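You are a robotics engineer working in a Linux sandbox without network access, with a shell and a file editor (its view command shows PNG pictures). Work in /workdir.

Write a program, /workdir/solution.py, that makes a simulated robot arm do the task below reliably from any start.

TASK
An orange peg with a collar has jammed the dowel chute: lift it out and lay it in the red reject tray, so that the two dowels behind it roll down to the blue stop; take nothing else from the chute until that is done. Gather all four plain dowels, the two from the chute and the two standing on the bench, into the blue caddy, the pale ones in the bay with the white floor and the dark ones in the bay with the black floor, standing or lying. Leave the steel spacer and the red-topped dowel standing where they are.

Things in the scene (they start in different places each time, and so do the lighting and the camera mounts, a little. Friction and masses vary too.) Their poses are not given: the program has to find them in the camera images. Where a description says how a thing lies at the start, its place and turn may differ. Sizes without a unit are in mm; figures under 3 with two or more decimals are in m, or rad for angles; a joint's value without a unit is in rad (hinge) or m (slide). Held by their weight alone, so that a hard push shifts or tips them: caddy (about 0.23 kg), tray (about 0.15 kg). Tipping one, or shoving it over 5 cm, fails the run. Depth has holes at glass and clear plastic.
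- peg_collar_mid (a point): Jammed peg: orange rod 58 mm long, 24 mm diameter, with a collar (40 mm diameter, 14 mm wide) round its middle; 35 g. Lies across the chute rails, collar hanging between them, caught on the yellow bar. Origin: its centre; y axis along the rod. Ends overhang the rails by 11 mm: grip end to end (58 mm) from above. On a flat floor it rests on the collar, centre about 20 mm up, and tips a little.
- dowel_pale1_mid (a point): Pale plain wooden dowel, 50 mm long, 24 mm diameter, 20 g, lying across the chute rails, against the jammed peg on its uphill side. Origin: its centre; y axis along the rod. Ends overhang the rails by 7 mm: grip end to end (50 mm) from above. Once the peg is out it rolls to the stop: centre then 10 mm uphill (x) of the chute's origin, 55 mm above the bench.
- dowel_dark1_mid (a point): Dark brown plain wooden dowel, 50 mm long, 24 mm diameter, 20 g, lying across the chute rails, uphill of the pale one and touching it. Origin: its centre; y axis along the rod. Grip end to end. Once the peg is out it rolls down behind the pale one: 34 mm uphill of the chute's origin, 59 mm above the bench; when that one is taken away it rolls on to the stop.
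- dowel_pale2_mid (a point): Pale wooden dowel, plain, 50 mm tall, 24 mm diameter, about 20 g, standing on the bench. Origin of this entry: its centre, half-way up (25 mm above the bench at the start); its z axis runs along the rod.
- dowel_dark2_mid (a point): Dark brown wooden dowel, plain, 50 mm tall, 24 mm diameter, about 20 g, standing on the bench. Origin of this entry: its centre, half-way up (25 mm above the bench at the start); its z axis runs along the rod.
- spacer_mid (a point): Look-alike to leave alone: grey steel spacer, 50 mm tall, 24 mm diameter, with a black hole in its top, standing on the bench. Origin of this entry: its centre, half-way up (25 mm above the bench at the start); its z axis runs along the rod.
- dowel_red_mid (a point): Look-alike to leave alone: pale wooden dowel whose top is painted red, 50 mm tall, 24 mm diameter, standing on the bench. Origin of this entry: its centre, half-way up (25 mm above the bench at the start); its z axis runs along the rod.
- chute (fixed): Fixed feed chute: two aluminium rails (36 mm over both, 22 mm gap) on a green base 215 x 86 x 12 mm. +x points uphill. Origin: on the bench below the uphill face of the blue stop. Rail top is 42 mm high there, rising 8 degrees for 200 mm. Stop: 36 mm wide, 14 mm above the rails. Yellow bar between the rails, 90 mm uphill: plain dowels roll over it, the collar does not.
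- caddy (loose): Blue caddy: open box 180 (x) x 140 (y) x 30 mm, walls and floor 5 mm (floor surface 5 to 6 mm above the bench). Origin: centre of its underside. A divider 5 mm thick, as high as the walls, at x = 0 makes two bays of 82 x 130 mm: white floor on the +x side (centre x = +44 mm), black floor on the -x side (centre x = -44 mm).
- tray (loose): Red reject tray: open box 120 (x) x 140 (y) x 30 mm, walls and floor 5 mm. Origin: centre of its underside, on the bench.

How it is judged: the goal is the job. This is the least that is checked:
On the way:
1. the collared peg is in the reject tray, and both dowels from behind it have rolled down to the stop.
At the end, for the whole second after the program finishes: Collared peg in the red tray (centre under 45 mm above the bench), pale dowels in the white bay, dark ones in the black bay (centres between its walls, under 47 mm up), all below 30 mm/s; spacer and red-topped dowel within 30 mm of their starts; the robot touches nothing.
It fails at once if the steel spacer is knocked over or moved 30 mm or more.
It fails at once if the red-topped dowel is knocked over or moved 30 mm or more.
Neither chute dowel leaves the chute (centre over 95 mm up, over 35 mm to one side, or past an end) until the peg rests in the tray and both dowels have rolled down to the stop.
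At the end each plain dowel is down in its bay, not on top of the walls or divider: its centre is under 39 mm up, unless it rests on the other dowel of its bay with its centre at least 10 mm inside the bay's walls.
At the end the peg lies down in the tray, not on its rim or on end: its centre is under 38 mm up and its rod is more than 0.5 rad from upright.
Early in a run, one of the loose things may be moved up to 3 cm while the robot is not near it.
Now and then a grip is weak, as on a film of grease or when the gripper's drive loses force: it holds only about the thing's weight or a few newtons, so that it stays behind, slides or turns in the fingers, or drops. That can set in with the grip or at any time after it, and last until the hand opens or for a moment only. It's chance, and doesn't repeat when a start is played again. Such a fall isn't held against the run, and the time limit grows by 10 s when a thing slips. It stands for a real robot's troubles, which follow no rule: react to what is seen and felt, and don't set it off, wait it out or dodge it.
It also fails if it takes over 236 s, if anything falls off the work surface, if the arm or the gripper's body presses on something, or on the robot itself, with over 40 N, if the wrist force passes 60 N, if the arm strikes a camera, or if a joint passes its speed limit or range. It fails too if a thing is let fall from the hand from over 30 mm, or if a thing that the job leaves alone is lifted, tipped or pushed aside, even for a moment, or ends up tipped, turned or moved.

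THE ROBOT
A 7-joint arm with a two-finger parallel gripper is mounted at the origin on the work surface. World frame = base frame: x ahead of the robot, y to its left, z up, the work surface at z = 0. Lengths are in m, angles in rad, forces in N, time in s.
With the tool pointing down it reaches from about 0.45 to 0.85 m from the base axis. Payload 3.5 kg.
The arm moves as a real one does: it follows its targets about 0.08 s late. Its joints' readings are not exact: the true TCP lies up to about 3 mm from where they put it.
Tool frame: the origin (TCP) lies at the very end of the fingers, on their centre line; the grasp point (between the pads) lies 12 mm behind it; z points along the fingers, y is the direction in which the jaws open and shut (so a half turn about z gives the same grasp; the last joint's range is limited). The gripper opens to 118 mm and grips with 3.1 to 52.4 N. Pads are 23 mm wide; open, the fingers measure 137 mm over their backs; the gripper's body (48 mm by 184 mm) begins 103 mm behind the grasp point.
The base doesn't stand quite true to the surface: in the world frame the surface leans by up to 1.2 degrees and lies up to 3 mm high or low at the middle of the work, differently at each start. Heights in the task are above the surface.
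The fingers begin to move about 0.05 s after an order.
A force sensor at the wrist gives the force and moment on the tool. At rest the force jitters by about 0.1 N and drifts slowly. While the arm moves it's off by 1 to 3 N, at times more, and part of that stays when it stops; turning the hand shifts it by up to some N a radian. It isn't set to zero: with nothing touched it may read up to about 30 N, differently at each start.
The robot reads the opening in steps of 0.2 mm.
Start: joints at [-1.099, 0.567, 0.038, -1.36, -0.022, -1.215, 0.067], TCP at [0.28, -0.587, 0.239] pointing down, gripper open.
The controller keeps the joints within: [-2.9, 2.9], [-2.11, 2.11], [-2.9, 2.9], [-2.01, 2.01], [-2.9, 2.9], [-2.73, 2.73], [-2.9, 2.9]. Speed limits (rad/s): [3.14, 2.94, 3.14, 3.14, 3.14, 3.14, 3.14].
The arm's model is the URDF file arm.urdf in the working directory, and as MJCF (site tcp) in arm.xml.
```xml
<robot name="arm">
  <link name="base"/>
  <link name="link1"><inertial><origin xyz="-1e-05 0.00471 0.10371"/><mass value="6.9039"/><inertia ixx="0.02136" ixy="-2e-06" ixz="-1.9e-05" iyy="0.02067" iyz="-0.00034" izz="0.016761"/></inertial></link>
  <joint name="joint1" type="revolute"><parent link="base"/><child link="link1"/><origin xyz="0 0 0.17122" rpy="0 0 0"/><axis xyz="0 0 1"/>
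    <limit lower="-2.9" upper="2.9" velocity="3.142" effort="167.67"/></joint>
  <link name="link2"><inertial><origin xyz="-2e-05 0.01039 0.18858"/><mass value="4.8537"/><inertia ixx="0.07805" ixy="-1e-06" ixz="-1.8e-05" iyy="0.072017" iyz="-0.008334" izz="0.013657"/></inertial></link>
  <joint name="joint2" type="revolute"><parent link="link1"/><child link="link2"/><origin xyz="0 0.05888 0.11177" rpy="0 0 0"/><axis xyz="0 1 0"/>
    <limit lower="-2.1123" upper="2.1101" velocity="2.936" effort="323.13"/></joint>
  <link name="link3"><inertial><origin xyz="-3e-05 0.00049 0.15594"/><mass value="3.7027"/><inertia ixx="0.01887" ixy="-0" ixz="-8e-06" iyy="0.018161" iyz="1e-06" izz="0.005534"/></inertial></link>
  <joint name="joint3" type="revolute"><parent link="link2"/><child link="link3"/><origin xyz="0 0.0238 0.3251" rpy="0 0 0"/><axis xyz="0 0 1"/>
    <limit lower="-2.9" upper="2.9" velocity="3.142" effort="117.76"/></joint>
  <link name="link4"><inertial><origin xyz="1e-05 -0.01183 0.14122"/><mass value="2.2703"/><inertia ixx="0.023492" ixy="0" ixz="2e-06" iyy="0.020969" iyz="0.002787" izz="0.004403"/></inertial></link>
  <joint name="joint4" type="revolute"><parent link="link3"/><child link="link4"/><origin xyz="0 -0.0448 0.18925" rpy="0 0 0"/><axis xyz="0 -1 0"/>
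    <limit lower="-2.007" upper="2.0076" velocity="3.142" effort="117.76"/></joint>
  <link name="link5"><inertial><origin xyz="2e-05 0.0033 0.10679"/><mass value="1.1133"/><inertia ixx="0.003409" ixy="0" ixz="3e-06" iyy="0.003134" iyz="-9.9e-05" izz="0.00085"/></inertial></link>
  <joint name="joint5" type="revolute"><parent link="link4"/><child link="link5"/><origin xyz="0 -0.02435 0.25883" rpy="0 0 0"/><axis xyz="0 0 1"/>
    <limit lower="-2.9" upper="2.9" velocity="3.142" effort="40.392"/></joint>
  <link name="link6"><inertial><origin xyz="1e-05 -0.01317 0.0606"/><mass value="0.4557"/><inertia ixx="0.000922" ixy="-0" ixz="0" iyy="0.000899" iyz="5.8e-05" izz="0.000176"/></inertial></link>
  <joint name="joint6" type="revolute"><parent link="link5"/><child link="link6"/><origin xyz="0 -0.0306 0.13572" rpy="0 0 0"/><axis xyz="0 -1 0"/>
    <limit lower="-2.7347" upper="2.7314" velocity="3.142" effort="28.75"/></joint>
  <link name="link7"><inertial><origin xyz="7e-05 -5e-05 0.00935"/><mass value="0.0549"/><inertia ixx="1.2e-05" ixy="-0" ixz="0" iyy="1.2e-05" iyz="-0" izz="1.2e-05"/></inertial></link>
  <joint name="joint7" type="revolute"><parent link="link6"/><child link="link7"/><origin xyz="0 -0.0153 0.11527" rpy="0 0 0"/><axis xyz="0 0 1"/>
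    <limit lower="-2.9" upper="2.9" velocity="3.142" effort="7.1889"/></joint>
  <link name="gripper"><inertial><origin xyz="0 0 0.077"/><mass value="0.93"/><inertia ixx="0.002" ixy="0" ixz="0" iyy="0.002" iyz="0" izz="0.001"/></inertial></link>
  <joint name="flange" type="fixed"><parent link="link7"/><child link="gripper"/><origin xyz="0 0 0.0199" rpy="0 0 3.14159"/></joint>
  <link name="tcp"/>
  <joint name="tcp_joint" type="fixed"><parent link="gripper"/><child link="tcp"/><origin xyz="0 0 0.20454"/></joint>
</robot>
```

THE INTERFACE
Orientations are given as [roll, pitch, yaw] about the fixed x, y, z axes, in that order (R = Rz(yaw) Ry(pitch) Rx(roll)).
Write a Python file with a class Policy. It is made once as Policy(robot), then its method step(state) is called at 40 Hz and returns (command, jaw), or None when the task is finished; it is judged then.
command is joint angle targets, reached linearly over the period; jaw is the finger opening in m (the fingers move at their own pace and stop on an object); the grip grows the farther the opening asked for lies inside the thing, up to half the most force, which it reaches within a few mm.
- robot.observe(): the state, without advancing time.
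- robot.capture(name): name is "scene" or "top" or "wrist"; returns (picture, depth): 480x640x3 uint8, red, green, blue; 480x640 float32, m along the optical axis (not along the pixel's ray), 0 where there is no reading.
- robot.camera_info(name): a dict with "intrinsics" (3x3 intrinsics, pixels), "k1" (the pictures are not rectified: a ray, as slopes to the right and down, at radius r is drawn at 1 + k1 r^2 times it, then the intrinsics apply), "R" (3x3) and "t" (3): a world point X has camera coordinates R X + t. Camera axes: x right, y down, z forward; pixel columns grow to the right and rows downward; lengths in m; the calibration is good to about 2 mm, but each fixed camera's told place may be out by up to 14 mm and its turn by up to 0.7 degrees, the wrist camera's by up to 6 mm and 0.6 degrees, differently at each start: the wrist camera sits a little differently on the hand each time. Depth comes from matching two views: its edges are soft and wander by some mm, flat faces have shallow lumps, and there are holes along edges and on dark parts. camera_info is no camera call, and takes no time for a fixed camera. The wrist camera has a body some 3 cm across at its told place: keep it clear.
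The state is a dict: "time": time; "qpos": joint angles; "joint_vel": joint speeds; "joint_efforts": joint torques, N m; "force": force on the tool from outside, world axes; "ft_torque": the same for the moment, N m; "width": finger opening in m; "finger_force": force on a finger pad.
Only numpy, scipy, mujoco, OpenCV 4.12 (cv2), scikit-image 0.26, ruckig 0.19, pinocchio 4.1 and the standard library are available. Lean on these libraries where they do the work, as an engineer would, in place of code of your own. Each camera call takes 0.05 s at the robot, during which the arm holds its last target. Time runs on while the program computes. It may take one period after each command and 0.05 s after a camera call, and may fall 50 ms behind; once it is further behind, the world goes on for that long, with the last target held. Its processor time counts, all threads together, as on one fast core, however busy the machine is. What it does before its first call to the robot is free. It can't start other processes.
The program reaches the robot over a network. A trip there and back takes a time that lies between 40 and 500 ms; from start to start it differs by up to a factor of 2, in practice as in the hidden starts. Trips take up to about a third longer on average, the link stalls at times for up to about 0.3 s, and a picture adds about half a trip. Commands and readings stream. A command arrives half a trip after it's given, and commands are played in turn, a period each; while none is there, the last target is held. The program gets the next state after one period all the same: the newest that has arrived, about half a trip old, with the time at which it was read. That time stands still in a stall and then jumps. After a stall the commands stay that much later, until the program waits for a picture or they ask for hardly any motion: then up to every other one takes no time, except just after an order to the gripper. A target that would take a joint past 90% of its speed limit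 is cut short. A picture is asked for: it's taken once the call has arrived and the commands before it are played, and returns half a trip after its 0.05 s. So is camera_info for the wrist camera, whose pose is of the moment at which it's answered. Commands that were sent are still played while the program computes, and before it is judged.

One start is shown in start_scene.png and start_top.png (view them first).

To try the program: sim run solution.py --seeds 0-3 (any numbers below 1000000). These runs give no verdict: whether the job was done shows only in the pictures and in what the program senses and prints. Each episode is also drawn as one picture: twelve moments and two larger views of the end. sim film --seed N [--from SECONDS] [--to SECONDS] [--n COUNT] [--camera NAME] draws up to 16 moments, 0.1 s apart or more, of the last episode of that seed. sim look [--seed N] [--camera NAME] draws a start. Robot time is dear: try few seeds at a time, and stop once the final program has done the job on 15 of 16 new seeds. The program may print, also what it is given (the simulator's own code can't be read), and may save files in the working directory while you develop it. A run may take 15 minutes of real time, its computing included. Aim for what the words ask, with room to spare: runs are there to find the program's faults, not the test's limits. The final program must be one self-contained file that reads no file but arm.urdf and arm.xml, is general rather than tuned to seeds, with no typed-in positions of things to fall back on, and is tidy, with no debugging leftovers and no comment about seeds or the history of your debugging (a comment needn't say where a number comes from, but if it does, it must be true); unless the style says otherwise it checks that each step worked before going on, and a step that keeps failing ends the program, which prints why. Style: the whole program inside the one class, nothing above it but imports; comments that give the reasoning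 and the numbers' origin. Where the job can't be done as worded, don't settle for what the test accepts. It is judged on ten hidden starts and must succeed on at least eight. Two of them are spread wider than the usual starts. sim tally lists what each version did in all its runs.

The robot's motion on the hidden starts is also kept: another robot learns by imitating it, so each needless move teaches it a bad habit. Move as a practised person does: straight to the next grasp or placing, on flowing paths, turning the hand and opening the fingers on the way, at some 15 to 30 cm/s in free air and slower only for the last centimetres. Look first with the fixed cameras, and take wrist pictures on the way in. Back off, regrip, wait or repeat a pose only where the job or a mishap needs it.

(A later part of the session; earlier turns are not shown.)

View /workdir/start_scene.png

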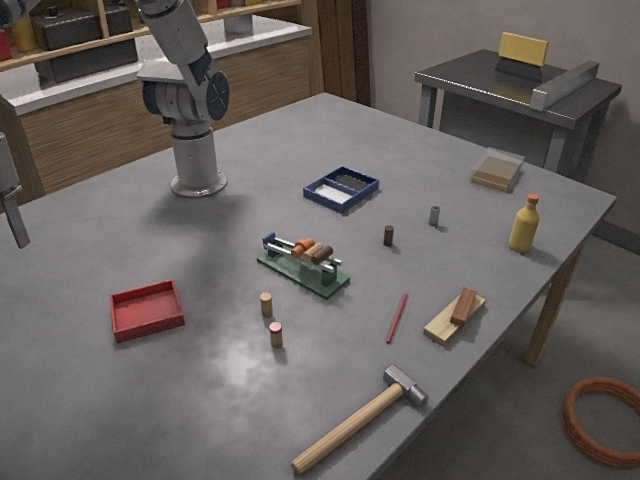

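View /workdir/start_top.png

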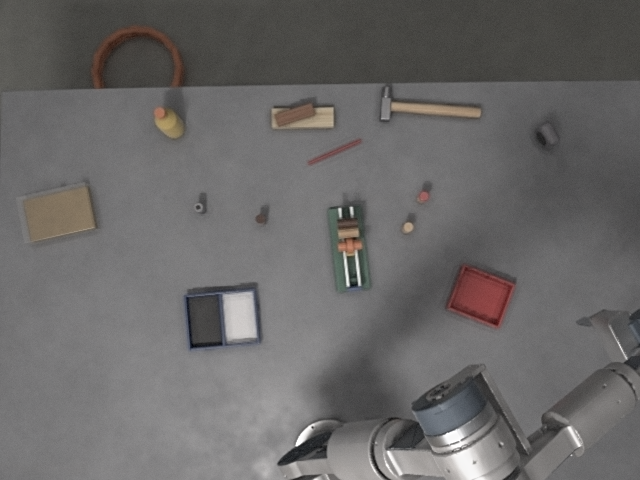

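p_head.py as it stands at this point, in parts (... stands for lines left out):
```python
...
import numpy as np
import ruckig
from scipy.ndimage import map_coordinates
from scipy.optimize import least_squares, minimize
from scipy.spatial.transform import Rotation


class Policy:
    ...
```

```bash
cd /workdir; cat > solution.py <<'E'
import itertools
from types import SimpleNamespace

import cv2
import mujoco
import numpy as np
import ruckig
from scipy.ndimage import map_coordinates
from scipy.optimize import least_squares, minimize


class Policy:
    """Clears the jammed chute and sorts the four plain dowels into the caddy.

    The top camera gives the layout to 2 or 3 cm. One wrist picture on the way in to each
    grasp and each placing gives the millimetres, and one at each release checks the result.
    The job is a generator that yields once per control period.

    A hand pose is (x, y, z, yaw) of the TCP. The peg and the dowels are all "rods": a kind,
    a centre and an axis. Lengths are in m, in the world frame unless said otherwise.
    """

    # Sizes from the task sheet.
    PERIOD = 0.025
    PAD_HALF = 0.0115
    FINGER = 0.0095                  # thickness: (137 - 118) / 2 mm
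    RIM, FLOOR, WALL = 0.030, 0.006, 0.005
    BOX_HALF = {"tray": (0.060, 0.070), "caddy": (0.090, 0.070)}
    # Each kind as coaxial cylinders: (radius, half length).
    SHAPE = {"peg": ((0.012, 0.029), (0.020, 0.007)), "pale": ((0.012, 0.025),), "dark": ((0.012, 0.025),)}
    # Where each kind belongs: the box, the x of the bay's centre in it, the bay's half sizes.
    HOME = {"peg": ("tray", 0.0, (0.055, 0.065)),
            "pale": ("caddy", 0.044, (0.041, 0.065)),
            "dark": ("caddy", -0.044, (0.041, 0.065))}

    # A carried dowel hangs 21 mm below the TCP, so it passes 4 cm over the rails' high end (70 mm).
    TRAVEL_HEIGHT = 0.130
    # Wrist pictures are taken with the fingertips 5 cm above the standing dowels' tops.
    LOOK_HEIGHT = 0.100
    # The opening asked for lies this far inside the rod: a firm grip, and fingers that
    # close by a readable amount if the rod is lost.
    SQUEEZE = 0.004
    # Rods are let go this far above the floor: the arm settles up to 2 mm off its target,
    # and pressing on the bench was measured to cost some 13 N per mm.
    RELEASE_GAP = 0.004
    RELEASE_OPENING = 0.010          # 5 mm a side frees the rod and still fits in a bay
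    ATTEMPTS = 5

    class Failure(Exception):
        """A step that cannot be done; the message says why."""

    def __init__(self, robot):
        cv2.setNumThreads(1)
        self.model = mujoco.MjModel.from_xml_path("arm.xml")
        self.data = mujoco.MjData(self.model)
        self.robot = robot
        self.state = robot.observe()
        self.q = np.array(self.state["qpos"])
        self.jaw = self.state["width"]
        p, R = self.tool(self.q)
        self.pose = np.r_[p, np.arctan2(R[1, 0], R[0, 0])]
        self.cameras = {}
        self.boxes = {}
        self.rods = []
        self.chute = self.bystanders = self.clutter = self.bench = None
        self.registered = self.chute_checked = False
        # Hue (degrees), saturation and log brightness relative to the bench, as measured in
        # wrist pictures. They vary between starts and are measured anew over the chute.
        self.colours = {"peg": (18, 0.55, 0.25), "pale": (30, 0.30, 0.2), "dark": (19, 0.36, -0.5)}
        self.script = self.job()

    def step(self, state):
        self.state = state
        try:
            next(self.script)
        except StopIteration:
            return None
        except self.Failure as reason:
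            print(f"Stopped: {reason}")
            return None
        return self.q.copy(), self.jaw

    # ------------------------------------------------------------------ the job

    def job(self):
        self.survey()
        self.calibrate_wrist()
        peg, chute_dark, chute_pale = self.rods[:3]
        yield from self.deliver(peg)
        while waiting := [rod for rod in self.rods if not rod.done]:
            # The uphill dowel goes before the one it leans on, so that nothing rolls.
            ready = [rod for rod in waiting if rod is not chute_pale or chute_dark.done]
            # Every trip ends at the caddy: take the dowel that saves most by being fetched from here.
            caddy = self.boxes["caddy"].centre
            yield from self.deliver(min(ready, key=lambda rod: self.apart(rod.centre, self.pose)
                                        - self.apart(rod.centre, caddy)))
        yield from self.travel(self.above(self.pose, self.LOOK_HEIGHT))
        print("Done: the peg is in the tray and the four dowels are in their bays.")

    def deliver(self, rod):
        """Brings one rod home, going after it again if it stays behind or falls."""
        for _ in range(self.ATTEMPTS):
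            trouble = (yield from self.pick(rod)) or (yield from self.place(rod))
            if trouble:
                print(f"The {rod.name} {trouble}.")
                yield from self.search(rod)
            if rod.done:
                return
        raise self.Failure(f"after {self.ATTEMPTS} attempts the {rod.name} {trouble}.")

    def pick(self, rod):
        """Looks at the rod on the way in and grips it. Returns what went wrong, or None."""
        grasp = self.plan_grasp(rod, self.known_obstacles(rod))
        # Stopping 15 mm short keeps the fingers from hiding the rod's neighbours.
        short = grasp.pose - 0.015 * np.r_[self.heading(grasp.pose[3]), 0]
        height = max(self.LOOK_HEIGHT, self.height(rod.centre) + 0.060)
        yield from self.travel(self.above(short, height), jaw=grasp.opening)
        view = self.look("wrist")
        seen = self.find_again(view, rod)
        if seen is None:
            return "is not where it was expected"
        # A rod that has fallen may be rolling yet: it must be seen twice in the same place.
        for _ in range(12):
            if not rod.disturbed or self.apart(seen.centre, rod.centre) < 0.002:
                break
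            rod.centre = seen.centre
            yield from self.hold(0.2)
            view = self.look("wrist")
            if (seen := self.find_again(view, rod)) is None:
                return "has rolled on"
        if not self.registered:
            self.register(view, seen)
        rod.centre, rod.axis = seen.centre, seen.axis
        if rod.kind != "peg" and not self.chute_checked and self.on_chute(rod):
            view = yield from self.check_chute(view)

        grasp = self.plan_grasp(rod, np.vstack([self.seen_obstacles(view, rod), self.known_obstacles(rod)]))
        if grasp.room < 0:
            return "leaves no room for the fingers"
        self.jaw = grasp.opening
        # With under 3 mm of room a touch is likely, so go slowly enough to feel it in time.
        if not (yield from self.descend(grasp.pose, 0.20 if grasp.room > 0.003 else 0.02)):
            return "was not reached: the fingers touched something"
        self.jaw = grasp.width - self.SQUEEZE
        deadline = self.state["time"] + 1.2      # the slowest trip, a stall and the closing itself
        while self.state["finger_force"] < 3 and self.state["time"] < deadline:
            yield
        if not self.holding() or self.state["width"] > grasp.width + 0.006:
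            return "was not gripped"
        return None

    def place(self, rod):
        """Carries the gripped rod to its box and lays it down. Returns what went wrong, or None."""
        box = self.boxes[self.HOME[rod.kind][0]]
        held = self.in_hand(rod)
        contents = np.vstack([np.empty((0, 3))] + [self.outline(other) for other in self.rods if other.done])
        goal = self.plan_placing(held, contents)
        if not (yield from self.travel(self.above(goal, self.LOOK_HEIGHT), proceed=self.holding)):
            return "slipped from the fingers"

        # The box may have been moved, its contents may have rolled, the rod may have slid or turned.
        view = self.look("wrist")
        self.locate_box(view, box)
        p, R = self.tool(self.q)
        seen = next(self.find_rods(view, rod.kind, p + R @ held.centre, 0.045, any_colour=True), None)
        if seen is not None:
            held = self.in_hand(seen)
        rod.centre, rod.axis = p + R @ held.centre, R @ held.axis
        goal = self.plan_placing(held, np.vstack([contents, self.seen_obstacles(view, rod)]))
        if not (yield from self.descend(goal, 0.20, proceed=self.holding)):
            if not self.holding():
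                return "slipped from the fingers"
            if self.pose[2] - goal[2] > 0.024:   # with the release gap, just short of a 30 mm fall
                raise self.Failure(f"the {rod.name} met something too high above the floor to be let go.")

        self.jaw = self.state["width"] + self.RELEASE_OPENING
        yield from self.hold(0.2)
        view = self.look("wrist")
        p, R = self.tool(self.q)
        seen = next(self.find_rods(view, rod.kind, p + R @ held.centre, 0.036, any_colour=True), None)
        if seen is None or not self.at_home(seen):
            return "was not seen to settle in its place"
        rod.centre, rod.axis, rod.done = seen.centre, seen.axis, True
        return None

    def check_chute(self, view):
        """Makes sure that both dowels are down at the stop before either is taken."""
        for _ in range(self.ATTEMPTS):
            late = []
            # Resting places from the task sheet; 12 mm allows for the error in the chute's origin.
            for rod, rest in zip(self.rods[1:3], (0.034, 0.010)):
                seen = next(filter(self.on_chute, self.find_rods(view, rod.kind, rod.centre, 0.06)), None)
                if seen is not None:
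                    rod.centre, rod.axis = seen.centre, seen.axis
                if seen is None or self.local(self.chute, seen.centre)[0] > rest + 0.012:
                    late.append(rod.name)
            if not late:
                self.chute_checked = True
                return view
            yield from self.hold(0.5)
            view = self.look("wrist")
        raise self.Failure(f"the {' and the '.join(late)} did not roll down to the stop.")

    def search(self, rod):
        """Finds a rod after a mishap: first under the hand, then wherever the top camera suggests."""
        rod.disturbed = True
        self.jaw = min(max(self.jaw, self.state["width"] + self.RELEASE_OPENING), 0.080)
        yield from self.hold(0.2)
        yield from self.travel(self.above(self.pose, self.TRAVEL_HEIGHT))
        if self.identify(rod):
            return
        # The arm may hide the rod from above; half a radian about the base uncovers it.
        for swing in (0.0, 0.5, 0.5):
            if swing:
                bearing = np.arctan2(self.pose[1], self.pose[0])
                bearing -= np.copysign(swing, bearing)
                yield from self.travel(self.above(np.r_[0.55 * self.heading(bearing), bearing], self.TRAVEL_HEIGHT))
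            for spot in self.strays(rod)[:3]:
                pose = np.r_[spot, 0, self.nearest_yaw(self.pose[3], spot)]
                yield from self.travel(self.above(pose, self.TRAVEL_HEIGHT))
                if self.identify(rod):
                    return
        raise self.Failure(f"the {rod.name} is nowhere to be seen within reach.")

    def identify(self, rod):
        """Takes a wrist picture and updates the rod if it is there; its twin doesn't count."""
        view = self.look("wrist")
        twins = [other for other in self.rods if other.kind == rod.kind and other is not rod]
        delivered = sum(twin.done for twin in twins)
        home = []
        for seen in self.find_rods(view, rod.kind, self.above(self.pose, 0.03)[:3], 0.25):
            if self.at_home(seen):
                home.append(seen)
            elif all(twin.done or self.apart(twin.centre, seen.centre) > 0.015 for twin in twins):
                rod.centre, rod.axis = seen.centre, seen.axis
                return True
            if len(home) > delivered:            # it fell where it belongs
                for known, found in zip([rod] + twins, home):
                    known.centre, known.axis, known.done = found.centre, found.axis, True
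                return True
        return False

    def find_again(self, view, rod):
        """The rod near its last known place: 3 cm for being moved, 1.5 cm of error, and its own size."""
        return next((seen for seen in self.find_rods(view, rod.kind, rod.centre, 0.075)
                     if not self.at_home(seen)), None)

    def holding(self):
        return self.state["width"] > self.jaw + 0.001

    def on_chute(self, rod):
        x, y = self.local(self.chute, rod.centre)
        return -0.01 < x < 0.2 and abs(y) < 0.035 and self.height(rod.centre) > 0.04

    def at_home(self, rod):
        """Whether the rod is down between the walls of its bay and, if it is the peg, not on end."""
        name, middle, half = self.HOME[rod.kind]
        inside = np.all(np.abs(self.local(self.boxes[name], rod.centre) - (middle, 0)) < np.subtract(half, 0.005))
        return inside and self.height(rod.centre) < 0.036 and (rod.kind != "peg" or abs(rod.axis[2]) < 0.75)

    def in_hand(self, rod):
        """The rod in the tool frame; the closed fingers centre it in y."""
        p, R = self.tool(self.state["qpos"])
        return SimpleNamespace(kind=rod.kind, centre=R.T @ (rod.centre - p) * (1, 0, 1), axis=R.T @ rod.axis)

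    # ------------------------------------------------------------------ choosing grasps and placings

    def plan_grasp(self, rod, obstacles):
        """The grasp from above with the best balance of room for the fingers, firmness and little turning."""
        length, girth = 2 * self.SHAPE[rod.kind][0][1], 2 * self.SHAPE[rod.kind][-1][0]
        along = np.arctan2(rod.axis[1], rod.axis[0])
        # Options: yaw, width, shift across the pads, depth of the tips below the centre, cost in m of room.
        if abs(rod.axis[2]) > 0.95:
            options = [(self.pose[3] + turn, girth, 0, 0.004, 0) for turn in np.radians(range(-90, 90, 10))]
            enough = 0.025
        else:
            # Shifting the pads keeps them off a neighbour that touches the rod.
            shifts = (0, -0.003, 0.003, -0.006, 0.006)
            options = [(along, girth, shift, depth, 0.006 * self.on_chute(rod) + 0.6 * (0.008 - depth))
                       for shift in shifts for depth in (0.007, 0.003)]
            if abs(rod.axis[2]) < 0.2:           # end to end needs the end faces near upright
                options += [(along + np.pi / 2, length, shift, depth, 0.6 * (0.008 - depth))
                            for shift in shifts for depth in (0.007, 0.002, -0.003)]
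            enough = 0.008
        obstacles = obstacles[self.apart(obstacles, rod.centre) < 0.12]
        grasps = []
        for yaw, width, shift, depth, cost in options:
            pose = np.r_[rod.centre + shift * self.heading(yaw) - (0, 0, depth), self.nearest_yaw(yaw, rod.centre)]
            R = self.attitude(pose)
            # A leaning hand reaches lower with one finger; that one stays 4 mm off the bench.
            droop = abs(R[2, 0]) * self.PAD_HALF + abs(R[2, 1]) * (width / 2 + 0.010 + self.FINGER)
            pose[2] += max(0.004 + droop - self.height(pose[:3]), 0)
            points = (obstacles - pose[:3]) @ R
            points = points[points[:, 2] < 0.003]
            # The gripper's body, 48 x 184 mm, begins 115 mm behind the tips.
            body = self.room(points[points[:, 2] < -0.105], 0.024, 0, 0.092)
            for spare in (0.010, 0.007, 0.004):  # gap between each open finger and the rod
                room = min(body, self.room(points, self.PAD_HALF, width / 2, width / 2 + spare + self.FINGER))
                merit = (min(room, enough) + 3 * min(room - 0.003, 0) + 0.7 * spare - cost - 0.4 * abs(shift)
                         - 0.003 * abs(pose[3] - self.pose[3]))
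                grasps.append(SimpleNamespace(pose=pose, width=width, opening=width + 2 * spare,
                                              room=room, merit=merit))
        return max(grasps, key=lambda grasp: grasp.merit)

    def plan_placing(self, held, obstacles):
        """The hand pose that sets the held rod on its bay's floor, clear of the walls and the contents."""
        name, middle, half = self.HOME[held.kind]
        box = self.boxes[name]
        # The margins leave out the soft edges of the walls and the lumps of the floor.
        inside = np.all(np.abs(self.local(box, obstacles) - (middle, 0)) < np.subtract(half, 0.007), axis=1)
        contents = self.thin(obstacles[inside & (self.height(obstacles) > self.FLOOR + 0.010)], 200)
        back = (self.state["width"] + self.RELEASE_OPENING) / 2 + self.FINGER
        tips = list(itertools.product((-self.PAD_HALF, self.PAD_HALF), (-back, back), (0,)))
        load = np.vstack([self.outline(held), tips])
        spots = np.mgrid[-0.032:0.033:0.004, -0.052:0.053:0.004].reshape(2, -1).T
        places = self.world(box, spots + (middle, 0))
        plans = []
        for yaw in np.r_[self.pose[3], box.yaw + np.radians(range(0, 180, 15))]:
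            yaw = self.nearest_yaw(yaw, box.centre)
            turned = load @ self.attitude(np.r_[places.mean(axis=0), 0, yaw]).T
            extent = self.local(box, turned[:, :2] + box.centre)
            walls = np.minimum(half - (spots + extent.max(axis=0)), half + (spots + extent.min(axis=0))).min(axis=1)
            points = (contents[None, :, :2] - places[:, None]) @ self.turn(yaw)
            others = self.room(points, np.abs(load[:, 0]).max(), 0, back)
            # Room counts up to 12 mm (the tray has plenty); then come a short way and little turning.
            merit = (np.minimum(np.minimum(walls, others), 0.020 if name == "tray" else 0.012)
                     - 0.02 * self.apart(places, self.pose) - 0.003 * abs(yaw - self.pose[3])
                     - 0.1 * np.maximum(0.43 - np.linalg.norm(places, axis=1), 0))
            if name == "caddy" and not any(rod.done and rod.kind == held.kind for rod in self.rods):
                # The first dowel goes towards one end, which leaves the other end to its twin.
                merit += 0.15 * np.maximum(spots[:, 1] + extent[:, 1].min(), -spots[:, 1] - extent[:, 1].max())
            plans.append((merit.max(), np.r_[places[merit.argmax()], 0, yaw]))
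        pose = max(plans, key=lambda plan: plan[0])[1]
        return self.above(pose, self.FLOOR + self.RELEASE_GAP - (load @ self.attitude(pose)[2]).min())

    @staticmethod
    def room(points, half_x, inner_y, outer_y):
        """Least distance from tool-frame points to a mirrored pair of rectangles; negative inside."""
        dx = np.abs(points[..., 0]) - half_x
        dy = np.maximum(np.abs(points[..., 1]) - outer_y, inner_y - np.abs(points[..., 1]))
        gap = np.hypot(np.maximum(dx, 0), np.maximum(dy, 0)) + np.minimum(np.maximum(dx, dy), 0)
        return gap.min(axis=-1, initial=1.0)

    def known_obstacles(self, rod):
        """Points on the things whose places are remembered, which a single picture may not show."""
        points = [self.outline(other) for other in self.rods + self.bystanders if other is not rod]
        for box in self.boxes.values():
            corners = np.array([(1, 1), (1, -1), (-1, -1), (-1, 1)]) * self.BOX_HALF[box.name]
            rim = self.world(box, np.linspace(corners, np.roll(corners, 1, axis=0), 30).reshape(-1, 2))
            points.append(np.c_[rim, self.level(self.bench, rim) + self.RIM])
        return np.vstack(points)

    def seen_obstacles(self, view, rod):
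        """What a wrist picture shows above the bench around the rod, less the rod and the hand."""
        # Soft depth edges put points in mid-air: drop those where depth jumps by 8 mm in 3 pixels.
        sharp = cv2.morphologyEx(view.depth, cv2.MORPH_GRADIENT, np.ones((3, 3))) < 0.008
        clear = cv2.dilate(np.uint8(view.hand), np.ones((15, 15))) == 0
        points = view.points[sharp & clear & (view.height > 0.006)][::3]
        points = points[self.apart(points, rod.centre) < 0.13]
        return self.thin(points[self.surface_gap(rod.kind, rod.centre, rod.axis, points) > 0.005], 3000)

    # ------------------------------------------------------------------ motion

    def travel(self, goal, jaw=None, proceed=None):
        """One arc to the goal: rising, crossing and sinking overlap. False if `proceed` ended it."""
        delta = goal - self.pose
        top = max(self.pose[2], goal[2])
        if np.hypot(*delta[:2]) > 0.06:
            top = max(top, self.above((self.pose + goal) / 2, self.TRAVEL_HEIGHT)[2])
        rise = self.stroke(np.array([0, 0, top - self.pose[2], 0]), 0.25)
        cross = self.stroke(delta * (1, 1, 0, 1), 0.28)
        sink = self.stroke(np.array([0, 0, goal[2] - top, 0]), 0.10)
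        # Crossing starts gently, so from 40% of the rise on it is clear of neighbours and walls.
        leave = int(0.45 * len(rise)) if top - self.pose[2] > 0.02 else 0
        path = self.overlay((rise, 0), (cross, leave), (sink, max(leave + len(cross) - len(sink), leave)))
        if jaw is not None:
            yield from self.follow(path[:leave])
            self.jaw, path = jaw, path[leave:]
        return (yield from self.follow(path, proceed))

    def descend(self, goal, speed, proceed=lambda: True):
        """Curves down onto the goal, lined up within the first 25 mm. False if it ended early."""
        delta = goal - self.pose
        align = self.stroke(delta * (1, 1, 0, 1), 0.20)
        sink = self.stroke(delta * (0, 0, 1, 0), speed, jerk=3.0)
        path = self.overlay((align, 0), (sink, max(len(align) - np.count_nonzero(sink[:, 2] > -0.025), 0)))
        unloaded = np.array(self.state["force"])

        def touching():                          # motion alone puts the reading off by 3 N or so
            return np.linalg.norm(self.state["force"] - unloaded) > 10

        for pose in path:
            if touching():
                # The targets sent since the touch lie deeper: go back to just above where it was felt.
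                lift = self.tool(self.state["qpos"])[0][2] + 0.001 - self.pose[2]
                yield from self.follow(self.pose + self.stroke(np.array([0, 0, lift, 0]), 0.25, jerk=30.0))
                return False
            if not proceed():
                return False
            yield from self.follow([pose])
        return True

    def follow(self, path, proceed=None):
        """Sends one pose per period; brakes along the path and returns False once `proceed` fails."""
        for i, pose in enumerate(path):
            if proceed and not proceed():
                ticks = i - 1 + np.cumsum(np.linspace(1, 0, 12))
                yield from self.follow(np.transpose([np.interp(ticks, range(len(path)), c) for c in path.T]))
                return False
            self.pose, self.q = pose, self.joints(pose)
            yield
        return True

    def hold(self, seconds):
        for _ in range(round(seconds / self.PERIOD)):
            yield

    def stroke(self, delta, speed, jerk=6.0):
        """Jerk-limited offsets from zero to delta, one per period."""
        # A radian of turn counts as 0.18 m: at most 1.6 rad/s, half the last joint's limit.
        distance = max(np.linalg.norm(delta[:3]), 0.18 * abs(delta[3]), 1e-6)
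        order, plan = ruckig.InputParameter(1), ruckig.Trajectory(1)
        order.current_position, order.target_position = [0.0], [distance]
        order.max_velocity, order.max_acceleration, order.max_jerk = [speed], [0.9], [jerk]
        ruckig.Ruckig(1).calculate(order, plan)
        times = np.linspace(0, plan.duration, int(plan.duration / self.PERIOD) + 2)[1:]
        return np.outer([plan.at_time(t)[0][0] / distance for t in times], delta)

    def overlay(self, *strokes):
        """The path from the present pose that adds up strokes, each given with its first period."""
        path = np.tile(self.pose, (max(start + len(offsets) for offsets, start in strokes), 1))
        for offsets, start in strokes:
            path[start:start + len(offsets)] += offsets
            path[start + len(offsets):] += offsets[-1]
        return path

    def nearest_yaw(self, yaw, place):
        """Of the yaws that give the same grasp, the nearest that keeps the last joint in range."""
        # That joint follows bearing - yaw, give or take 0.7 rad, and ends at 2.9 rad.
        same = yaw + np.pi * np.arange(-3, 4)
        same = same[np.abs(same - np.arctan2(place[1], place[0])) < 2.0]
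        return same[np.abs(same - self.pose[3]).argmin()]

    @staticmethod
    def attitude(pose):
        """The tool's axes: straight down within the arm's reach, leaning just enough outside it."""
        x, y, _, yaw = pose
        reach = np.hypot(x, y)
        # The wrist is 0.34 m behind the TCP; a lever of 0.30 m leans a little more than needed.
        lean = (max(0.43 - reach, 0) - max(reach - 0.84, 0)) / 0.30
        c, s = np.cos(yaw), np.sin(yaw)
        return cv2.Rodrigues(np.array([-y, x, 0]) * lean / reach)[0] @ np.array([[c, s, 0], [s, -c, 0], [0, 0, -1]])

    def joints(self, pose):
        """Inverse kinematics by Newton steps from the last target."""
        q, goal = self.q.copy(), self.attitude(pose)
        # In the arm's model the elbow's range ends at 0.51 m reach with joint 3 straight,
        # and at 0.42 m with joint 3 at -1 rad. Further out it keeps its starting angle.
        q[2] = np.interp(np.hypot(*pose[:2]), (0.43, 0.64), (-0.95, 0.038))
        free, jacobian = [0, 1, 3, 4, 5, 6], np.zeros((6, 7))
        for _ in range(20):
            p, R = self.tool(q)
            error = np.r_[pose[:3] - p, cv2.Rodrigues(goal @ R.T)[0].ravel()]
            if np.abs(error).max() < 2e-5:
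                break
            mujoco.mj_comPos(self.model, self.data)
            mujoco.mj_jacSite(self.model, self.data, jacobian[:3], jacobian[3:], 0)
            J = jacobian[:, free]
            q[free] += np.linalg.solve(J.T @ J + 1e-5 * np.eye(6), J.T @ error)
            q = np.clip(q, self.model.jnt_range[:, 0] + 0.02, self.model.jnt_range[:, 1] - 0.02)
        if np.abs(error).max() > 0.01:
            raise self.Failure(f"the arm cannot reach {np.round(pose[:3], 3)}.")
        return q

    def tool(self, q):
        self.data.qpos[:] = q
        mujoco.mj_kinematics(self.model, self.data)
        return self.data.site_xpos[0].copy(), self.data.site_xmat[0].reshape(3, 3).copy()

    # ------------------------------------------------------------------ pictures

    def camera(self, name):
        """A camera's rays and mount: in the world if it is fixed, in the tool frame for the wrist."""
        if name not in self.cameras:
            info = self.robot.camera_info(name)
            K, k1 = info["intrinsics"], info["k1"]
            pixels = np.float32(np.dstack(np.meshgrid(range(640), range(480)))).reshape(-1, 1, 2)
            slopes = cv2.undistortPoints(pixels, K, np.array([k1, 0, 0, 0])).reshape(480, 640, 2)
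            axes, eye = info["R"].T, -info["R"].T @ info["t"]
            if name == "wrist":
                p, R = self.tool(self.robot.observe()["qpos"])
                axes, eye = R.T @ axes, R.T @ (eye - p)
            self.cameras[name] = SimpleNamespace(K=K, k1=k1, axes=axes, eye=eye,
                                                 rays=np.dstack([slopes, np.ones((480, 640), np.float32)]))
        return self.cameras[name]

    def look(self, name):
        """Takes a picture and works out each pixel's point, height over the bench and colour class."""
        camera = self.camera(name)
        picture, depth = self.robot.capture(name)
        self.state = self.robot.observe()
        view = SimpleNamespace(K=camera.K, k1=camera.k1, axes=camera.axes, eye=camera.eye,
                               picture=picture, depth=depth)
        if name == "wrist":
            # At rest the joints are within 6 mrad of their targets; a reading further off is stale.
            p, R = self.tool(np.clip(self.state["qpos"], self.q - 0.006, self.q + 0.006))
            view.axes, view.eye, view.hand = R @ camera.axes, p + R @ camera.eye, self.hand_mask()
        view.rays = cv2.transform(camera.rays, view.axes)
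        view.points = view.rays * depth[..., None] + np.float32(view.eye)

        # The bench is the plane that most points near z = 0 share.
        points, colours = view.points[::8, ::8].reshape(-1, 3), picture[::8, ::8].reshape(-1, 3)
        flat = np.abs(points[:, 2]) < 0.05
        for tolerance in (0.015, 0.008, 0.005) + ((0.003, 0.003) if name == "wrist" else ()):
            view.plane = np.linalg.lstsq(np.c_[points[flat, :2], np.ones(flat.sum())], points[flat, 2], rcond=None)[0]
            flat = np.abs(points[:, 2] - self.level(view.plane, points)) < tolerance
        if name == "wrist":
            self.bench = view.plane
        view.height = cv2.transform(view.points, np.array([[*-view.plane[:2], 1, -view.plane[2]]]))
        view.height[depth == 0] = np.nan

        # The bench is grey, so dividing by its colour takes out the light's tint and strength.
        balanced = cv2.transform(np.float32(picture), np.diag(1 / np.median(colours[flat], axis=0)))
        view.hsv = cv2.cvtColor(cv2.GaussianBlur(balanced, (3, 3), 0.6), cv2.COLOR_RGB2HSV)
        hue, saturation, value = cv2.split(view.hsv)
        # Measured hues: red 0, wood and orange 15 to 38, green 140, blue 220 degrees.
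        # From far away the top camera sees them all paler.
        tinted = (saturation > (0.16 if name == "wrist" else 0.09)) & (value > 0.15)
        view.red = tinted & (saturation > 0.25) & ((hue < 7) | (hue > 345))
        view.warm = tinted & (hue > 9) & (hue < 44)
        view.green = tinted & (hue > 110) & (hue < 175)
        view.blue = tinted & (saturation > 0.14) & (hue > 200) & (hue < 245)
        return view

    def hand_mask(self):
        """The wrist picture's pixels that the fingers and the gripper's body cover."""
        inner, mask = self.state["width"] / 2, np.zeros((480, 640), np.uint8)
        blocks = [((-self.PAD_HALF, self.PAD_HALF), (side * inner, side * (inner + self.FINGER)), (0, -0.115))
                  for side in (-1, 1)]
        for block in blocks + [((-0.024, 0.024), (-0.092, 0.092), (-0.115, -0.150))]:
            corners = self.project(self.cameras["wrist"], np.array(list(itertools.product(*block))))
            cv2.fillConvexPoly(mask, cv2.convexHull(np.int32(corners.round())), 1)
        return mask > 0

    def calibrate_wrist(self):
        """Corrects the wrist camera's told mount by fitting the black pads' outlines in its picture."""
        camera = self.camera("wrist")
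        grey = cv2.GaussianBlur(np.float32(self.look("wrist").picture.max(axis=2)), (0, 0), 0.7)
        # The pads' visible outline in the tool frame, measured from wrist pictures.
        x, inner, tip, root = 0.010, self.state["width"] / 2, -0.001, -0.0617
        outer = inner + 0.0027
        pad = np.array([(x, outer, tip), (x, inner, tip), (-x, inner, tip),
                        (-x, inner, root), (-x, outer, root), (x, outer, root)])
        pads = np.array([pad, pad * (1, -1, 1)])
        samples = np.linspace(pads, np.roll(pads, -1, axis=1), 14)[1:-1]
        drawn = self.project(camera, samples)
        outward = (drawn[-1] - drawn[0])[..., ::-1] * (1, -1)
        outward *= np.sign(np.sum(outward * (drawn[0] - drawn.mean(axis=(0, 2))[:, None]), axis=-1, keepdims=True))
        outward /= np.linalg.norm(outward, axis=-1, keepdims=True)

        def misfit(shift, roll, reach):
            """Minus the contrast across the outline; the two short edges count less."""
            rolled = SimpleNamespace(K=camera.K, k1=camera.k1, eye=camera.eye,
                                     axes=camera.axes @ cv2.Rodrigues(np.array([0, 0, roll]))[0])
            pixels = self.project(rolled, samples - shift[..., None, None, None, :])
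            contrast = self.sample(grey, pixels + reach * outward) - self.sample(grey, pixels - reach * outward)
            return -np.mean(np.tanh(contrast / 50) * (0.2, 1, 1, 0.3, 1, 1), axis=(-1, -2, -3))

        # The grid spans the stated 6 mm, plus what 0.6 degrees amount to at the pads.
        shifts = np.mgrid[-7.5:8:1.5, -7.5:8:1.5, -6:7:3].reshape(3, -1).T / 1000
        start = np.r_[shifts[misfit(shifts, 0.0, 2).argmin()], 0]
        simplex = np.vstack([start, start + np.diag([0.001, 0.001, 0.001, 0.008])])
        fit = minimize(lambda v: misfit(v[:3], v[3], 1), start, method="Nelder-Mead",
                       options={"initial_simplex": simplex, "xatol": 1e-4, "fatol": 1e-3})
        if fit.fun > -0.15:                      # good fits were measured at -0.4 to -0.6
            raise self.Failure("the wrist camera does not show the finger pads, so it cannot be calibrated.")
        camera.eye = camera.eye + fit.x[:3]
        camera.axes = camera.axes @ cv2.Rodrigues(np.array([0, 0, fit.x[3]]))[0]

    # ------------------------------------------------------------------ the layout, from the top camera

    def survey(self):
        """Reads the layout; as depth has holes by chance, a picture that lacks something is retaken."""
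        for left in reversed(range(self.ATTEMPTS)):
            try:
                return self.read_layout(self.look("top"))
            except self.Failure:
                if not left:
                    raise

    def read_layout(self, view):
        self.boxes = {"tray": self.find_rectangle(view, "tray", view.red, self.BOX_HALF["tray"], self.RIM),
                      "caddy": self.find_rectangle(view, "caddy", view.blue, self.BOX_HALF["caddy"], self.RIM)}
        chute = self.chute = self.find_rectangle(view, "chute", view.green, (0.1075, 0.043), 0.012)
        # A rectangle is the same after a half turn: +x is where the caddy is white and the chute high.
        patch = np.mgrid[0.025:0.06:0.005, -0.015:0.016:0.005].reshape(2, -1).T
        for thing, image in ((self.boxes["caddy"], view.hsv[..., 2]), (chute, np.nan_to_num(view.height))):
            places = self.world(thing, np.array([patch, -patch]))
            points = np.dstack([places, self.level(view.plane, places) + self.RIM])
            ahead, behind = self.sample(image, self.project(view, points)).mean(axis=1)
            thing.yaw += np.pi * (behind > ahead)
        # The stop's uphill face, as measured in wrist pictures, is 97 mm from the middle of the base.
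        chute.centre = self.world(chute, np.array([-0.097, 0]))

        def rod(name, kind, place, height, axis):
            return SimpleNamespace(name=name, kind=kind, axis=axis, done=False, disturbed=False,
                                   centre=np.r_[place, self.level(view.plane, place) + height])

        # The collar holds the peg 17 mm uphill of the bar. The dowels are listed where they will roll to.
        across, up = self.heading(chute.yaw + np.pi / 2), np.array([0.0, 0.0, 1.0])
        self.rods = [rod(name, kind, self.world(chute, np.array([x, 0])), height, across)
                     for name, kind, x, height in (("peg", "peg", 0.107, 0.069),
                                                   ("dark chute dowel", "dark", 0.034, 0.059),
                                                   ("pale chute dowel", "pale", 0.010, 0.055))]
        posts = self.find_posts(view)
        wooden = sorted([post for post in posts if post.wooden][:2], key=lambda post: post.brightness)
        if len(wooden) < 2:
            raise self.Failure("the top camera does not show two plain dowels standing on the bench.")
        self.rods += [rod(f"{kind} bench dowel", kind, post.place, 0.025, up)
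                      for kind, post in zip(("dark", "pale"), wooden)]
        self.bystanders = [rod("look-alike", "pale", post.place, 0.025, up) for post in posts if not post.wooden]

        # Whatever else is the colour of wood, such as a hammer's handle, must never pass for a dowel.
        places = self.on_level(view, view.warm, 0.020)
        ours = np.all(np.abs(self.local(chute, places) - (0.1, 0)) < (0.13, 0.06), axis=1)
        for post in posts:
            ours |= self.apart(places, post.place) < 0.035
        for box in self.boxes.values():
            ours |= self.apart(places, box.centre) < 0.12
        self.clutter = places[~ours]

    def find_rectangle(self, view, name, mask, half, height):
        """The patch of the mask whose bounding rectangle, at that height, has the given half sizes."""
        count, labels, stats, _ = cv2.connectedComponentsWithStats(cv2.dilate(np.uint8(mask), np.ones((3, 3))))
        patches = [self.on_level(view, mask & (labels == i), height)
                   for i in range(1, count) if stats[i, cv2.CC_STAT_AREA] > 150]
        # Things lying across it, or glare, can cut one rectangle into two patches.
        patches += [np.vstack(pair) for pair in itertools.combinations(patches, 2)]
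        found = []
        for places in patches:
            centre, size, angle = cv2.minAreaRect(np.float32(places))
            for sides, degrees in ((size, angle), (size[::-1], angle + 90)):
                found.append((np.abs(np.divide(sides, 2) - half).sum(), centre, np.radians(degrees)))
        if not found or min(found)[0] > 0.02:
            raise self.Failure(f"the top camera does not show the {name}.")
        _, centre, yaw = min(found)
        return SimpleNamespace(name=name, centre=np.array(centre), yaw=yaw)

    def find_posts(self, view):
        """Small things that stand alone about 50 mm tall, the most distinct first."""
        valid = np.float32(view.depth > 0)
        height = (cv2.GaussianBlur(np.nan_to_num(view.height), (0, 0), 1.3)
                  / np.maximum(cv2.GaussianBlur(valid, (0, 0), 1.3), 1e-3))
        peaks = (height == cv2.dilate(height, np.ones((11, 11)))) & (height > 0.027) & (height < 0.065)
        # A pixel is 2.5 mm here: a post fills the disc, and the ring around it is bare bench.
        radius = np.hypot(*np.mgrid[-11:12, -11:12])
        disc, ring = radius < 4.5, (radius > 8.5) & (radius < 11.5)
        posts = []
        for row, column in np.argwhere(peaks[11:-11, 11:-11]):
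            window, pixel = np.s_[row:row + 23, column:column + 23], (row + 11, column + 11)
            low, high = np.percentile(height[window][ring], (10, 80))
            place = self.on_level(view, pixel, 0.045)
            boxed = any(np.all(np.abs(self.local(box, place)) < np.add(self.BOX_HALF[box.name], 0.005))
                        for box in self.boxes.values())
            if low < -0.015 or high > 0.016 or boxed or not 0.3 < np.hypot(*place) < 0.95:
                continue
            warm, red = view.warm[window][disc], view.red[window][disc]
            wooden = warm.mean() > 0.3 and red.mean() < 0.15
            posts.append(SimpleNamespace(place=place, wooden=wooden, relief=height[pixel] - high,
                                         brightness=np.median(view.hsv[window][disc][warm, 2]) if wooden else 0))
        return sorted(posts, key=lambda post: -post.relief)

    def register(self, view, peg):
        """Uses the first wrist picture of the chute to correct the top camera and learn the colours."""
        # The jammed peg cannot have moved, so where it seems to have moved is that camera's error.
        shift = peg.centre - self.rods[0].centre
        self.cameras["top"].eye = self.cameras["top"].eye + shift
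        self.clutter = self.clutter + shift[:2]
        for thing in [self.chute, *self.boxes.values(), *self.rods, *self.bystanders]:
            thing.centre = thing.centre + shift[:len(thing.centre)]
        # The dowels' centres are 20 + 12 mm, and another 24 mm, up the 8 degree slope from the peg's.
        uphill = self.heading(self.chute.yaw) + (0, 0, 0.14)
        points, colours = view.points[view.warm], self.colour_of(view.hsv[view.warm])
        for kind, offset in (("peg", 0.0), ("pale", 0.032), ("dark", 0.056)):
            near = np.linalg.norm(points - (peg.centre + offset * uphill), axis=1) < (0.024 if kind == "peg" else 0.016)
            if near.sum() > 100:
                self.colours[kind] = np.median(colours[near], axis=0)
        self.registered = True

    def strays(self, rod):
        """Places where the top camera sees something that could be the lost rod, the likeliest first."""
        view = self.look("top")
        places = self.on_level(view, view.warm, 0.020)
        new = np.ones(len(places), bool)
        for other in self.rods + self.bystanders:
            if other is not rod:
                new &= self.apart(places, other.centre) > 0.030
        mask = np.zeros(view.warm.shape, np.uint8)
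        mask[view.warm] = new & ~self.is_clutter(places) & ~(view.height[view.warm] > 0.12)
        count, labels, stats, _ = cv2.connectedComponentsWithStats(mask)
        spots = []
        for i in range(1, count):
            if stats[i, cv2.CC_STAT_AREA] > 40:  # a dowel's end face covers 70 pixels
                place = self.on_level(view, labels == i, 0.020).mean(axis=0)
                unlike = self.kind_of(np.median(self.colour_of(view.hsv[labels == i]), axis=0)) != rod.kind
                if 0.28 < np.hypot(*place) < 0.98:
                    spots.append((unlike + self.apart(place, self.pose), place))
        return [place for _, place in sorted(spots, key=lambda spot: spot[0])]

    def is_clutter(self, places):
        """Whether places lie on the wooden things seen at the start, give or take 7 mm of camera error."""
        return KDTree(self.clutter).query(places[..., :2], distance_upper_bound=0.01)[0] < 0.007

    # ------------------------------------------------------------------ exact poses, from the wrist camera

    def locate_box(self, view, box):
        """Refits the box's pose to the tops of its walls."""
        points = view.points[(view.red if box.name == "tray" else view.blue) & (np.abs(view.height - 0.028) < 0.006)]
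        points = self.thin(points[self.apart(points, box.centre) < 0.17, :2], 200)
        half = np.subtract(self.BOX_HALF[box.name], self.WALL / 2)

        def gaps(centre, yaw):
            local = np.abs((points - centre[..., None, :]) @ self.turn(yaw))
            gap = np.abs(np.maximum(local[..., 0] - half[0], local[..., 1] - half[1]))
            return np.minimum(gap, local[..., 0]) if box.name == "caddy" else gap

        # The grid covers a box that was moved by 3 cm since it was last seen.
        centres = box.centre + np.mgrid[-0.04:0.041:0.008, -0.04:0.041:0.008].reshape(2, -1).T
        yaws = box.yaw + np.linspace(-0.3, 0.3, 7)
        costs = np.array([np.minimum(gaps(centres, yaw), 0.012).sum(axis=1) for yaw in yaws])
        i, j = np.unravel_index(costs.argmin(), costs.shape)
        if len(points) < 50 or costs[i, j] > 0.008 * len(points):
            raise self.Failure(f"the {box.name} is no longer near where it was seen.")
        fit = least_squares(lambda v: gaps(v[:2], v[2]) / 0.003, np.r_[centres[j], yaws[i]],
                            loss="soft_l1", x_scale=(0.01, 0.01, 0.1), max_nfev=15)
        box.centre, box.yaw = fit.x[:2], fit.x[2]

    def find_rods(self, view, kind, near, radius, any_colour=False):
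        """Yields the rods of a kind, lying in any way, that a wrist picture shows around a point."""
        mask = (cv2.erode(np.uint8(view.warm), np.ones((3, 3))) > 0) & (view.height > 0.004)
        points, colours = np.float64(view.points[mask]), self.colour_of(view.hsv[mask])
        areas = (view.depth[mask] / view.K[0, 0]) ** 2
        free = np.linalg.norm(points - near, axis=1) < radius
        if not any_colour:
            # The red-topped dowel's sides are pale wood: nothing under red paint may count.
            # Paint is told from the tray by being higher than its rim.
            paint = view.points[(cv2.erode(np.uint8(view.red), np.ones((5, 5))) > 0) & (view.height > 0.042)]
            free[free] = KDTree(paint[:, :2]).query(points[free, :2], distance_upper_bound=0.01)[0] > 0.007
            free[free] = ~self.is_clutter(points[free]) | (self.height(points[free]) > 0.045)
        matching = any_colour | (self.kind_of(colours) == kind)
        # A rod's outline must lie on wood or orange, or behind the hand or a wall.
        allowed = view.warm | view.hand | ((view.red | view.blue) & (view.height > 0.018))
        outside = cv2.distanceTransform(np.uint8(~allowed), cv2.DIST_L2, 3)
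        for _ in range(5):
            if areas[free & matching].sum() < 150e-6:      # a third of an end face
                return
            rod, overhang = self.fit_rod(view, kind, points[free], matching[free], outside)
            gaps = self.surface_gap(kind, rod.centre, rod.axis, points)
            own = free & (np.abs(gaps) < 0.002)
            free &= gaps > 0.003
            if areas[own].sum() > 220e-6 and overhang < 1.0:
                if any_colour or self.kind_of(np.median(colours[own], axis=0)) == kind:
                    yield rod

    def fit_rod(self, view, kind, points, matching, outside):
        """The rod that explains most points, and how far (mean pixels) its outline leaves the allowed area."""
        def rod_at(v):
            return SimpleNamespace(kind=kind, centre=v[:3], axis=v[3:] / np.linalg.norm(v[3:]))

        def overhang(rod):
            return self.sample(outside, self.project(view, self.outline(rod)))

        def residuals(v, close):
            # Depth counts in mm, the outline in pixels (0.7 mm); the last term keeps the axis a unit long.
            rod = rod_at(v)
            return np.concatenate([1000 * self.surface_gap(kind, rod.centre, rod.axis, close), overhang(rod),
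                                   [v[3:] @ v[3:] - 1]])

        # Guesses: lying or leaning with the centre one radius behind a seen point, or standing under it.
        sparse = self.thin(points[matching], 160)
        seeds = self.thin(sparse, 54)
        rays = (seeds - view.eye) / np.linalg.norm(seeds - view.eye, axis=1, keepdims=True)
        lying = [self.heading(yaw) for yaw in np.radians(range(0, 180, 15))]
        leaning = [self.heading(yaw) * np.cos(pitch) + (0, 0, np.sin(pitch))
                   for pitch in (0.45, 0.95) for yaw in np.radians(range(0, 360, 40))]
        families = ((seeds + 0.012 * rays, lying), (seeds + 0.015 * rays, leaning),
                    (seeds - (0, 0, self.SHAPE[kind][0][1]), [(0, 0, 1)]))
        fits = []
        for centres, axes in families:
            centres, axes = np.repeat(centres, len(axes), axis=0), np.tile(axes, (len(centres), 1))
            support = np.maximum(1 - np.abs(self.surface_gap(kind, centres, axes, sparse)) / 0.004, 0).sum(axis=1)
            guess = np.r_[centres[support.argmax()], axes[support.argmax()]]
            close = self.thin(points[self.surface_gap(kind, guess[:3], guess[3:], points)
                                     < np.where(matching, 0.008, 0.002)], 250)
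            rod = rod_at(least_squares(residuals, guess, args=(close,), loss="cauchy", f_scale=1.5, ftol=2e-3,
                                       x_scale=[0.003] * 3 + [0.1] * 3, max_nfev=15).x)
            support = np.maximum(1 - np.abs(self.surface_gap(kind, rod.centre, rod.axis, sparse)) / 0.003, 0).sum()
            excess = overhang(rod).mean()
            fits.append((support / (1 + excess), rod, excess))
        return max(fits, key=lambda fit: fit[0])[1:]

    @staticmethod
    def colour_of(hsv):
        return np.c_[hsv[:, :2], np.log(hsv[:, 2])]

    def kind_of(self, colours):
        """The kind nearest in colour, each channel scaled by about its spread over a shaded rod."""
        offsets = (colours[..., None, :] - np.array(list(self.colours.values()))) / (3.5, 0.07, 0.3)
        return np.array(list(self.colours))[np.square(offsets).sum(axis=-1).argmin(axis=-1)]

    # ------------------------------------------------------------------ geometry

    def surface_gap(self, kind, centre, axis, points):
        """How far points lie outside a rod's surface (negative inside); takes one pose or rows of them."""
        along = axis @ points.T - np.sum(axis * centre, axis=-1, keepdims=True)
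        squared = np.sum(points ** 2, axis=1) - 2 * centre @ points.T + np.sum(centre ** 2, axis=-1, keepdims=True)
        across = np.sqrt(np.maximum(squared - along ** 2, 0))
        return np.min([np.maximum(across - radius, np.abs(along) - half) for radius, half in self.SHAPE[kind]], axis=0)

    def outline(self, rod):
        """Points on circles round the rod, at the ends and the middle of each of its cylinders."""
        u, v = np.linalg.svd(rod.axis[None])[2][1:] if abs(rod.axis[2]) > 2 else self.normals(rod.axis)
        angles = np.arange(16)[:, None] * np.pi / 8
        circle = np.cos(angles) * u + np.sin(angles) * v
        return np.concatenate([rod.centre + end * half * rod.axis + radius * circle
                               for radius, half in self.SHAPE[rod.kind] for end in (-1, 0, 1)])

    @staticmethod
    def project(camera, points):
        seen = (points - camera.eye) @ camera.axes
        slopes = seen[..., :2] / seen[..., 2:]
        drawn = slopes * (1 + camera.k1 * np.minimum(np.sum(slopes ** 2, axis=-1, keepdims=True), 2))
        return drawn * np.diag(camera.K)[:2] + camera.K[:2, 2]

    @staticmethod
    def sample(image, pixels):
        return map_coordinates(image, [pixels[..., 1], pixels[..., 0]], order=1, mode="nearest")

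    def on_level(self, view, pixels, height):
        """Where (x, y) the pixels' rays are at a known height over the bench: sharper than using depth."""
        rays = view.rays[pixels]
        drop = self.level(view.plane, view.eye) + height - view.eye[2]
        return view.eye[:2] + rays[..., :2] * (drop / (rays[..., 2] - rays[..., :2] @ view.plane[:2]))[..., None]

    @staticmethod
    def level(plane, points):
        """The z of the plane z = a x + b y + c under the points."""
        return points[..., :2] @ plane[:2] + plane[2]

    def height(self, points):
        return points[..., 2] - self.level(self.bench, points)

    def above(self, pose, height):
        return np.array([pose[0], pose[1], self.level(self.bench, pose) + height, pose[3]])

    def local(self, thing, points):
        return (points[..., :2] - thing.centre) @ self.turn(thing.yaw)

    def world(self, thing, points):
        return points @ self.turn(thing.yaw).T + thing.centre

    @staticmethod
    def turn(yaw):
        return np.array([[np.cos(yaw), -np.sin(yaw)], [np.sin(yaw), np.cos(yaw)]])

    @staticmethod
    def heading(yaw):
        return np.array([np.cos(yaw), np.sin(yaw), 0])

    @staticmethod
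    def apart(a, b):
        """Distance as seen from above."""
        return np.linalg.norm(a[..., :2] - b[..., :2], axis=-1)

    @staticmethod
    def thin(points, most):
        """At most so many of the points; golden-ratio steps keep the choice from lining up with pixel rows."""
        return points if len(points) <= most else points[np.int32(np.arange(most) * 0.618034 % 1 * len(points))]
E
python3 - <<'E'
s=open('/workdir/solution.py').read()
s=s.replace("least_squares, minimize\n","least_squares, minimize\nfrom scipy.spatial import KDTree\n")
s=s.replace("""        u, v = np.linalg.svd(rod.axis[None])[2][1:] if abs(rod.axis[2]) > 2 else self.normals(rod.axis)
""","""        x, y, z = rod.axis
        u = self.heading(np.arctan2(x, -y))
        v = np.array([-z * u[1], z * u[0], x * u[1] - y * u[0]])
""")
open('/workdir/solution.py','w').write(s)
E
cat > devtail.py <<'E'

import pickle,time
np.set_printoptions(precision=1,suppress=True,linewidth=170)
Base=Policy
class Rec:
    def __init__(s,r): s.r=r;s.L=[];s.infos={}
    def observe(s): return s.r.observe()
    def camera_info(s,n): s.infos[n]=s.r.camera_info(n);return s.infos[n]
    def capture(s,n):
        im,z=s.r.capture(n);s.L.append(dict(name=n,im=im,z=z,state=s.r.observe(),q=s.p.q.copy(),fits=[]));return im,z
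class Policy(Base):
    def __init__(s,r):
        s.rec=Rec(r);s.rec.p=s;s.T=[];s.lines=[];super().__init__(s.rec)
    def log(s,*a): s.lines.append(' '.join(map(str,('%.1f'%s.state['time'],)+a)))
    def step(s,st):
        t=time.process_time();o=None
        try: o=super().step(st)
        finally:
            dt=time.process_time()-t
            s.T.append(np.r_[st['time'],s.pose,s.jaw,st['width'],st['finger_force'],st['force'],dt,st['qpos']])
            if o is None:
                f='d/r%d'%(time.time_ns()//1000%10**10);T=np.array(s.T)
                pickle.dump(dict(infos=s.rec.infos,L=s.rec.L,T=T),open('/workdir/'+f+'.pkl','wb'));open('/workdir/'+f+'.txt','w').write('\n'.join(s.lines)+'\n')
                print(f,'cpu',[int(x*1000) for x in T[:,11] if x>.03])
        return o
    def find_rods(s,view,kind,near,radius,any_colour=False):
        for r in super().find_rods(view,kind,near,radius,any_colour):
            own=view.warm&(abs(view.points-r.centre.astype('f4')).max(-1)<.026) if 0 else None
            s.log('  rod',kind,radius,'off',(r.centre-near)*1000,'h %.1f az %.2f'%(s.height(r.centre)*1000,r.axis[2]),'ov %.2f'%s.ov,'chute',s.local(s.chute,r.centre)*1000 if s.on_chute(r) else '','box',s.local(s.boxes[s.HOME[kind][0]],r.centre)*1000)
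            s.rec.L[-1]['fits'].append(s.project(view,s.outline(r)));yield r
    def fit_rod(s,*a):
        r=super().fit_rod(*a);s.ov=r[1]
        if r[1]>1:s.log('  reject',r[0].centre*1000,r[1])
        return r
    def plan_grasp(s,rod,o):
        g=super().plan_grasp(rod,o);s.log('grasp',rod.name,g.pose*[1000,1000,1000,57.3],(g.pose[:3]-rod.centre)*1000,'w',g.width,round(g.opening,3),'room %.1f'%(g.room*1000));return g
    def plan_placing(s,h,o):
        g=super().plan_placing(h,o);s.log('place',g*[1000,1000,1000,57.3],'held',h.centre*1000,'w %.1f F %.1f'%(s.state['width']*1000,s.state['finger_force']));return g
    def locate_box(s,v,b):
        c,y=b.centre,b.yaw;super().locate_box(v,b);s.log('  box',b.name,(b.centre-c)*1000,'%.1f'%((b.yaw-y)*57.3))
        k=np.array([(1,1),(1,-1),(-1,-1),(-1,1)])*s.BOX_HALF[b.name];rim=s.world(b,np.linspace(k,np.roll(k,1,0),20).reshape(-1,2))
        s.rec.L[-1]['fits'].append(s.project(v,np.c_[rim,s.level(s.bench,rim)+.03]))
    def register(s,v,p):
        super().register(v,p);s.log('colours',{k:[round(float(x),2) for x in c] for k,c in s.colours.items()})
E
cat > off.py <<'E'
import pickle,glob,numpy as np,time
from solution import Policy
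np.set_printoptions(precision=1,suppress=True,linewidth=170)
class R:
    def observe(s):return s.st
    def camera_info(s,n):return s.infos[n]
    def capture(s,n):return s.c[n]
if __name__=='__main__':
  for f in sorted(glob.glob('d/p*.pkl')):
    d=pickle.load(open(f,'rb'));r=R();r.st=d['state'];r.infos={n:d[n][1] for n in('top','wrist')};r.c={n:d[n][0] for n in('top','wrist')}
    p=Policy(r);t=time.time();p.survey();t1=time.time();p.calibrate_wrist();t2=time.time()
    print('%.2f %.2f'%(t1-t,t2-t1),(p.cameras['wrist'].eye-[.0806,-.0083,-.1851])*1000,np.degrees([p.chute.yaw,p.boxes['caddy'].yaw]),[(int(q.wooden),round(float(q.relief)*1000),round(float(q.brightness),2)) for q in p.find_posts(p.look('top'))])
  for f in sorted(glob.glob('d/h*.pkl')):
    d=pickle.load(open(f,'rb'));L=d['L'];r=R();r.st=L[1]['state'];r.infos=d['infos'];r.c={l['name']:(l['im'],l['z']) for l in L[:2]}
    p=Policy(r);p.survey();p.calibrate_wrist()
    for l in L[2:]:
        r.st=l['state'];p.q=l['q'];r.c['wrist']=(l['im'],l['z']);t=time.time();v=p.look('wrist');print(l['tag'],'%.3f'%(time.time()-t))
        if 'bench' in l['tag']:print(p.level(p.bench,np.array([.15,.6]))*1000,d['touch'],p.bench*1000)
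        for k in p.SHAPE:
            t=time.time()
            for o in p.find_rods(v,k,np.r_[p.tool(p.q)[0][:2],.03],.2):
                print('   ',k,o.centre*1000,o.axis*100,'h %.1f'%(p.height(o.centre)*1000),p.local(p.chute,o.centre)*1000,'%.3f'%(time.time()-t))
        if l['tag']=='chute':
            b=v.points[v.blue&(v.height>.05)];print('stop',np.percentile(p.local(p.chute,b),[3,50,97],axis=0).T*1000)
E
OPENBLAS_NUM_THREADS=1 python3 off.py
```

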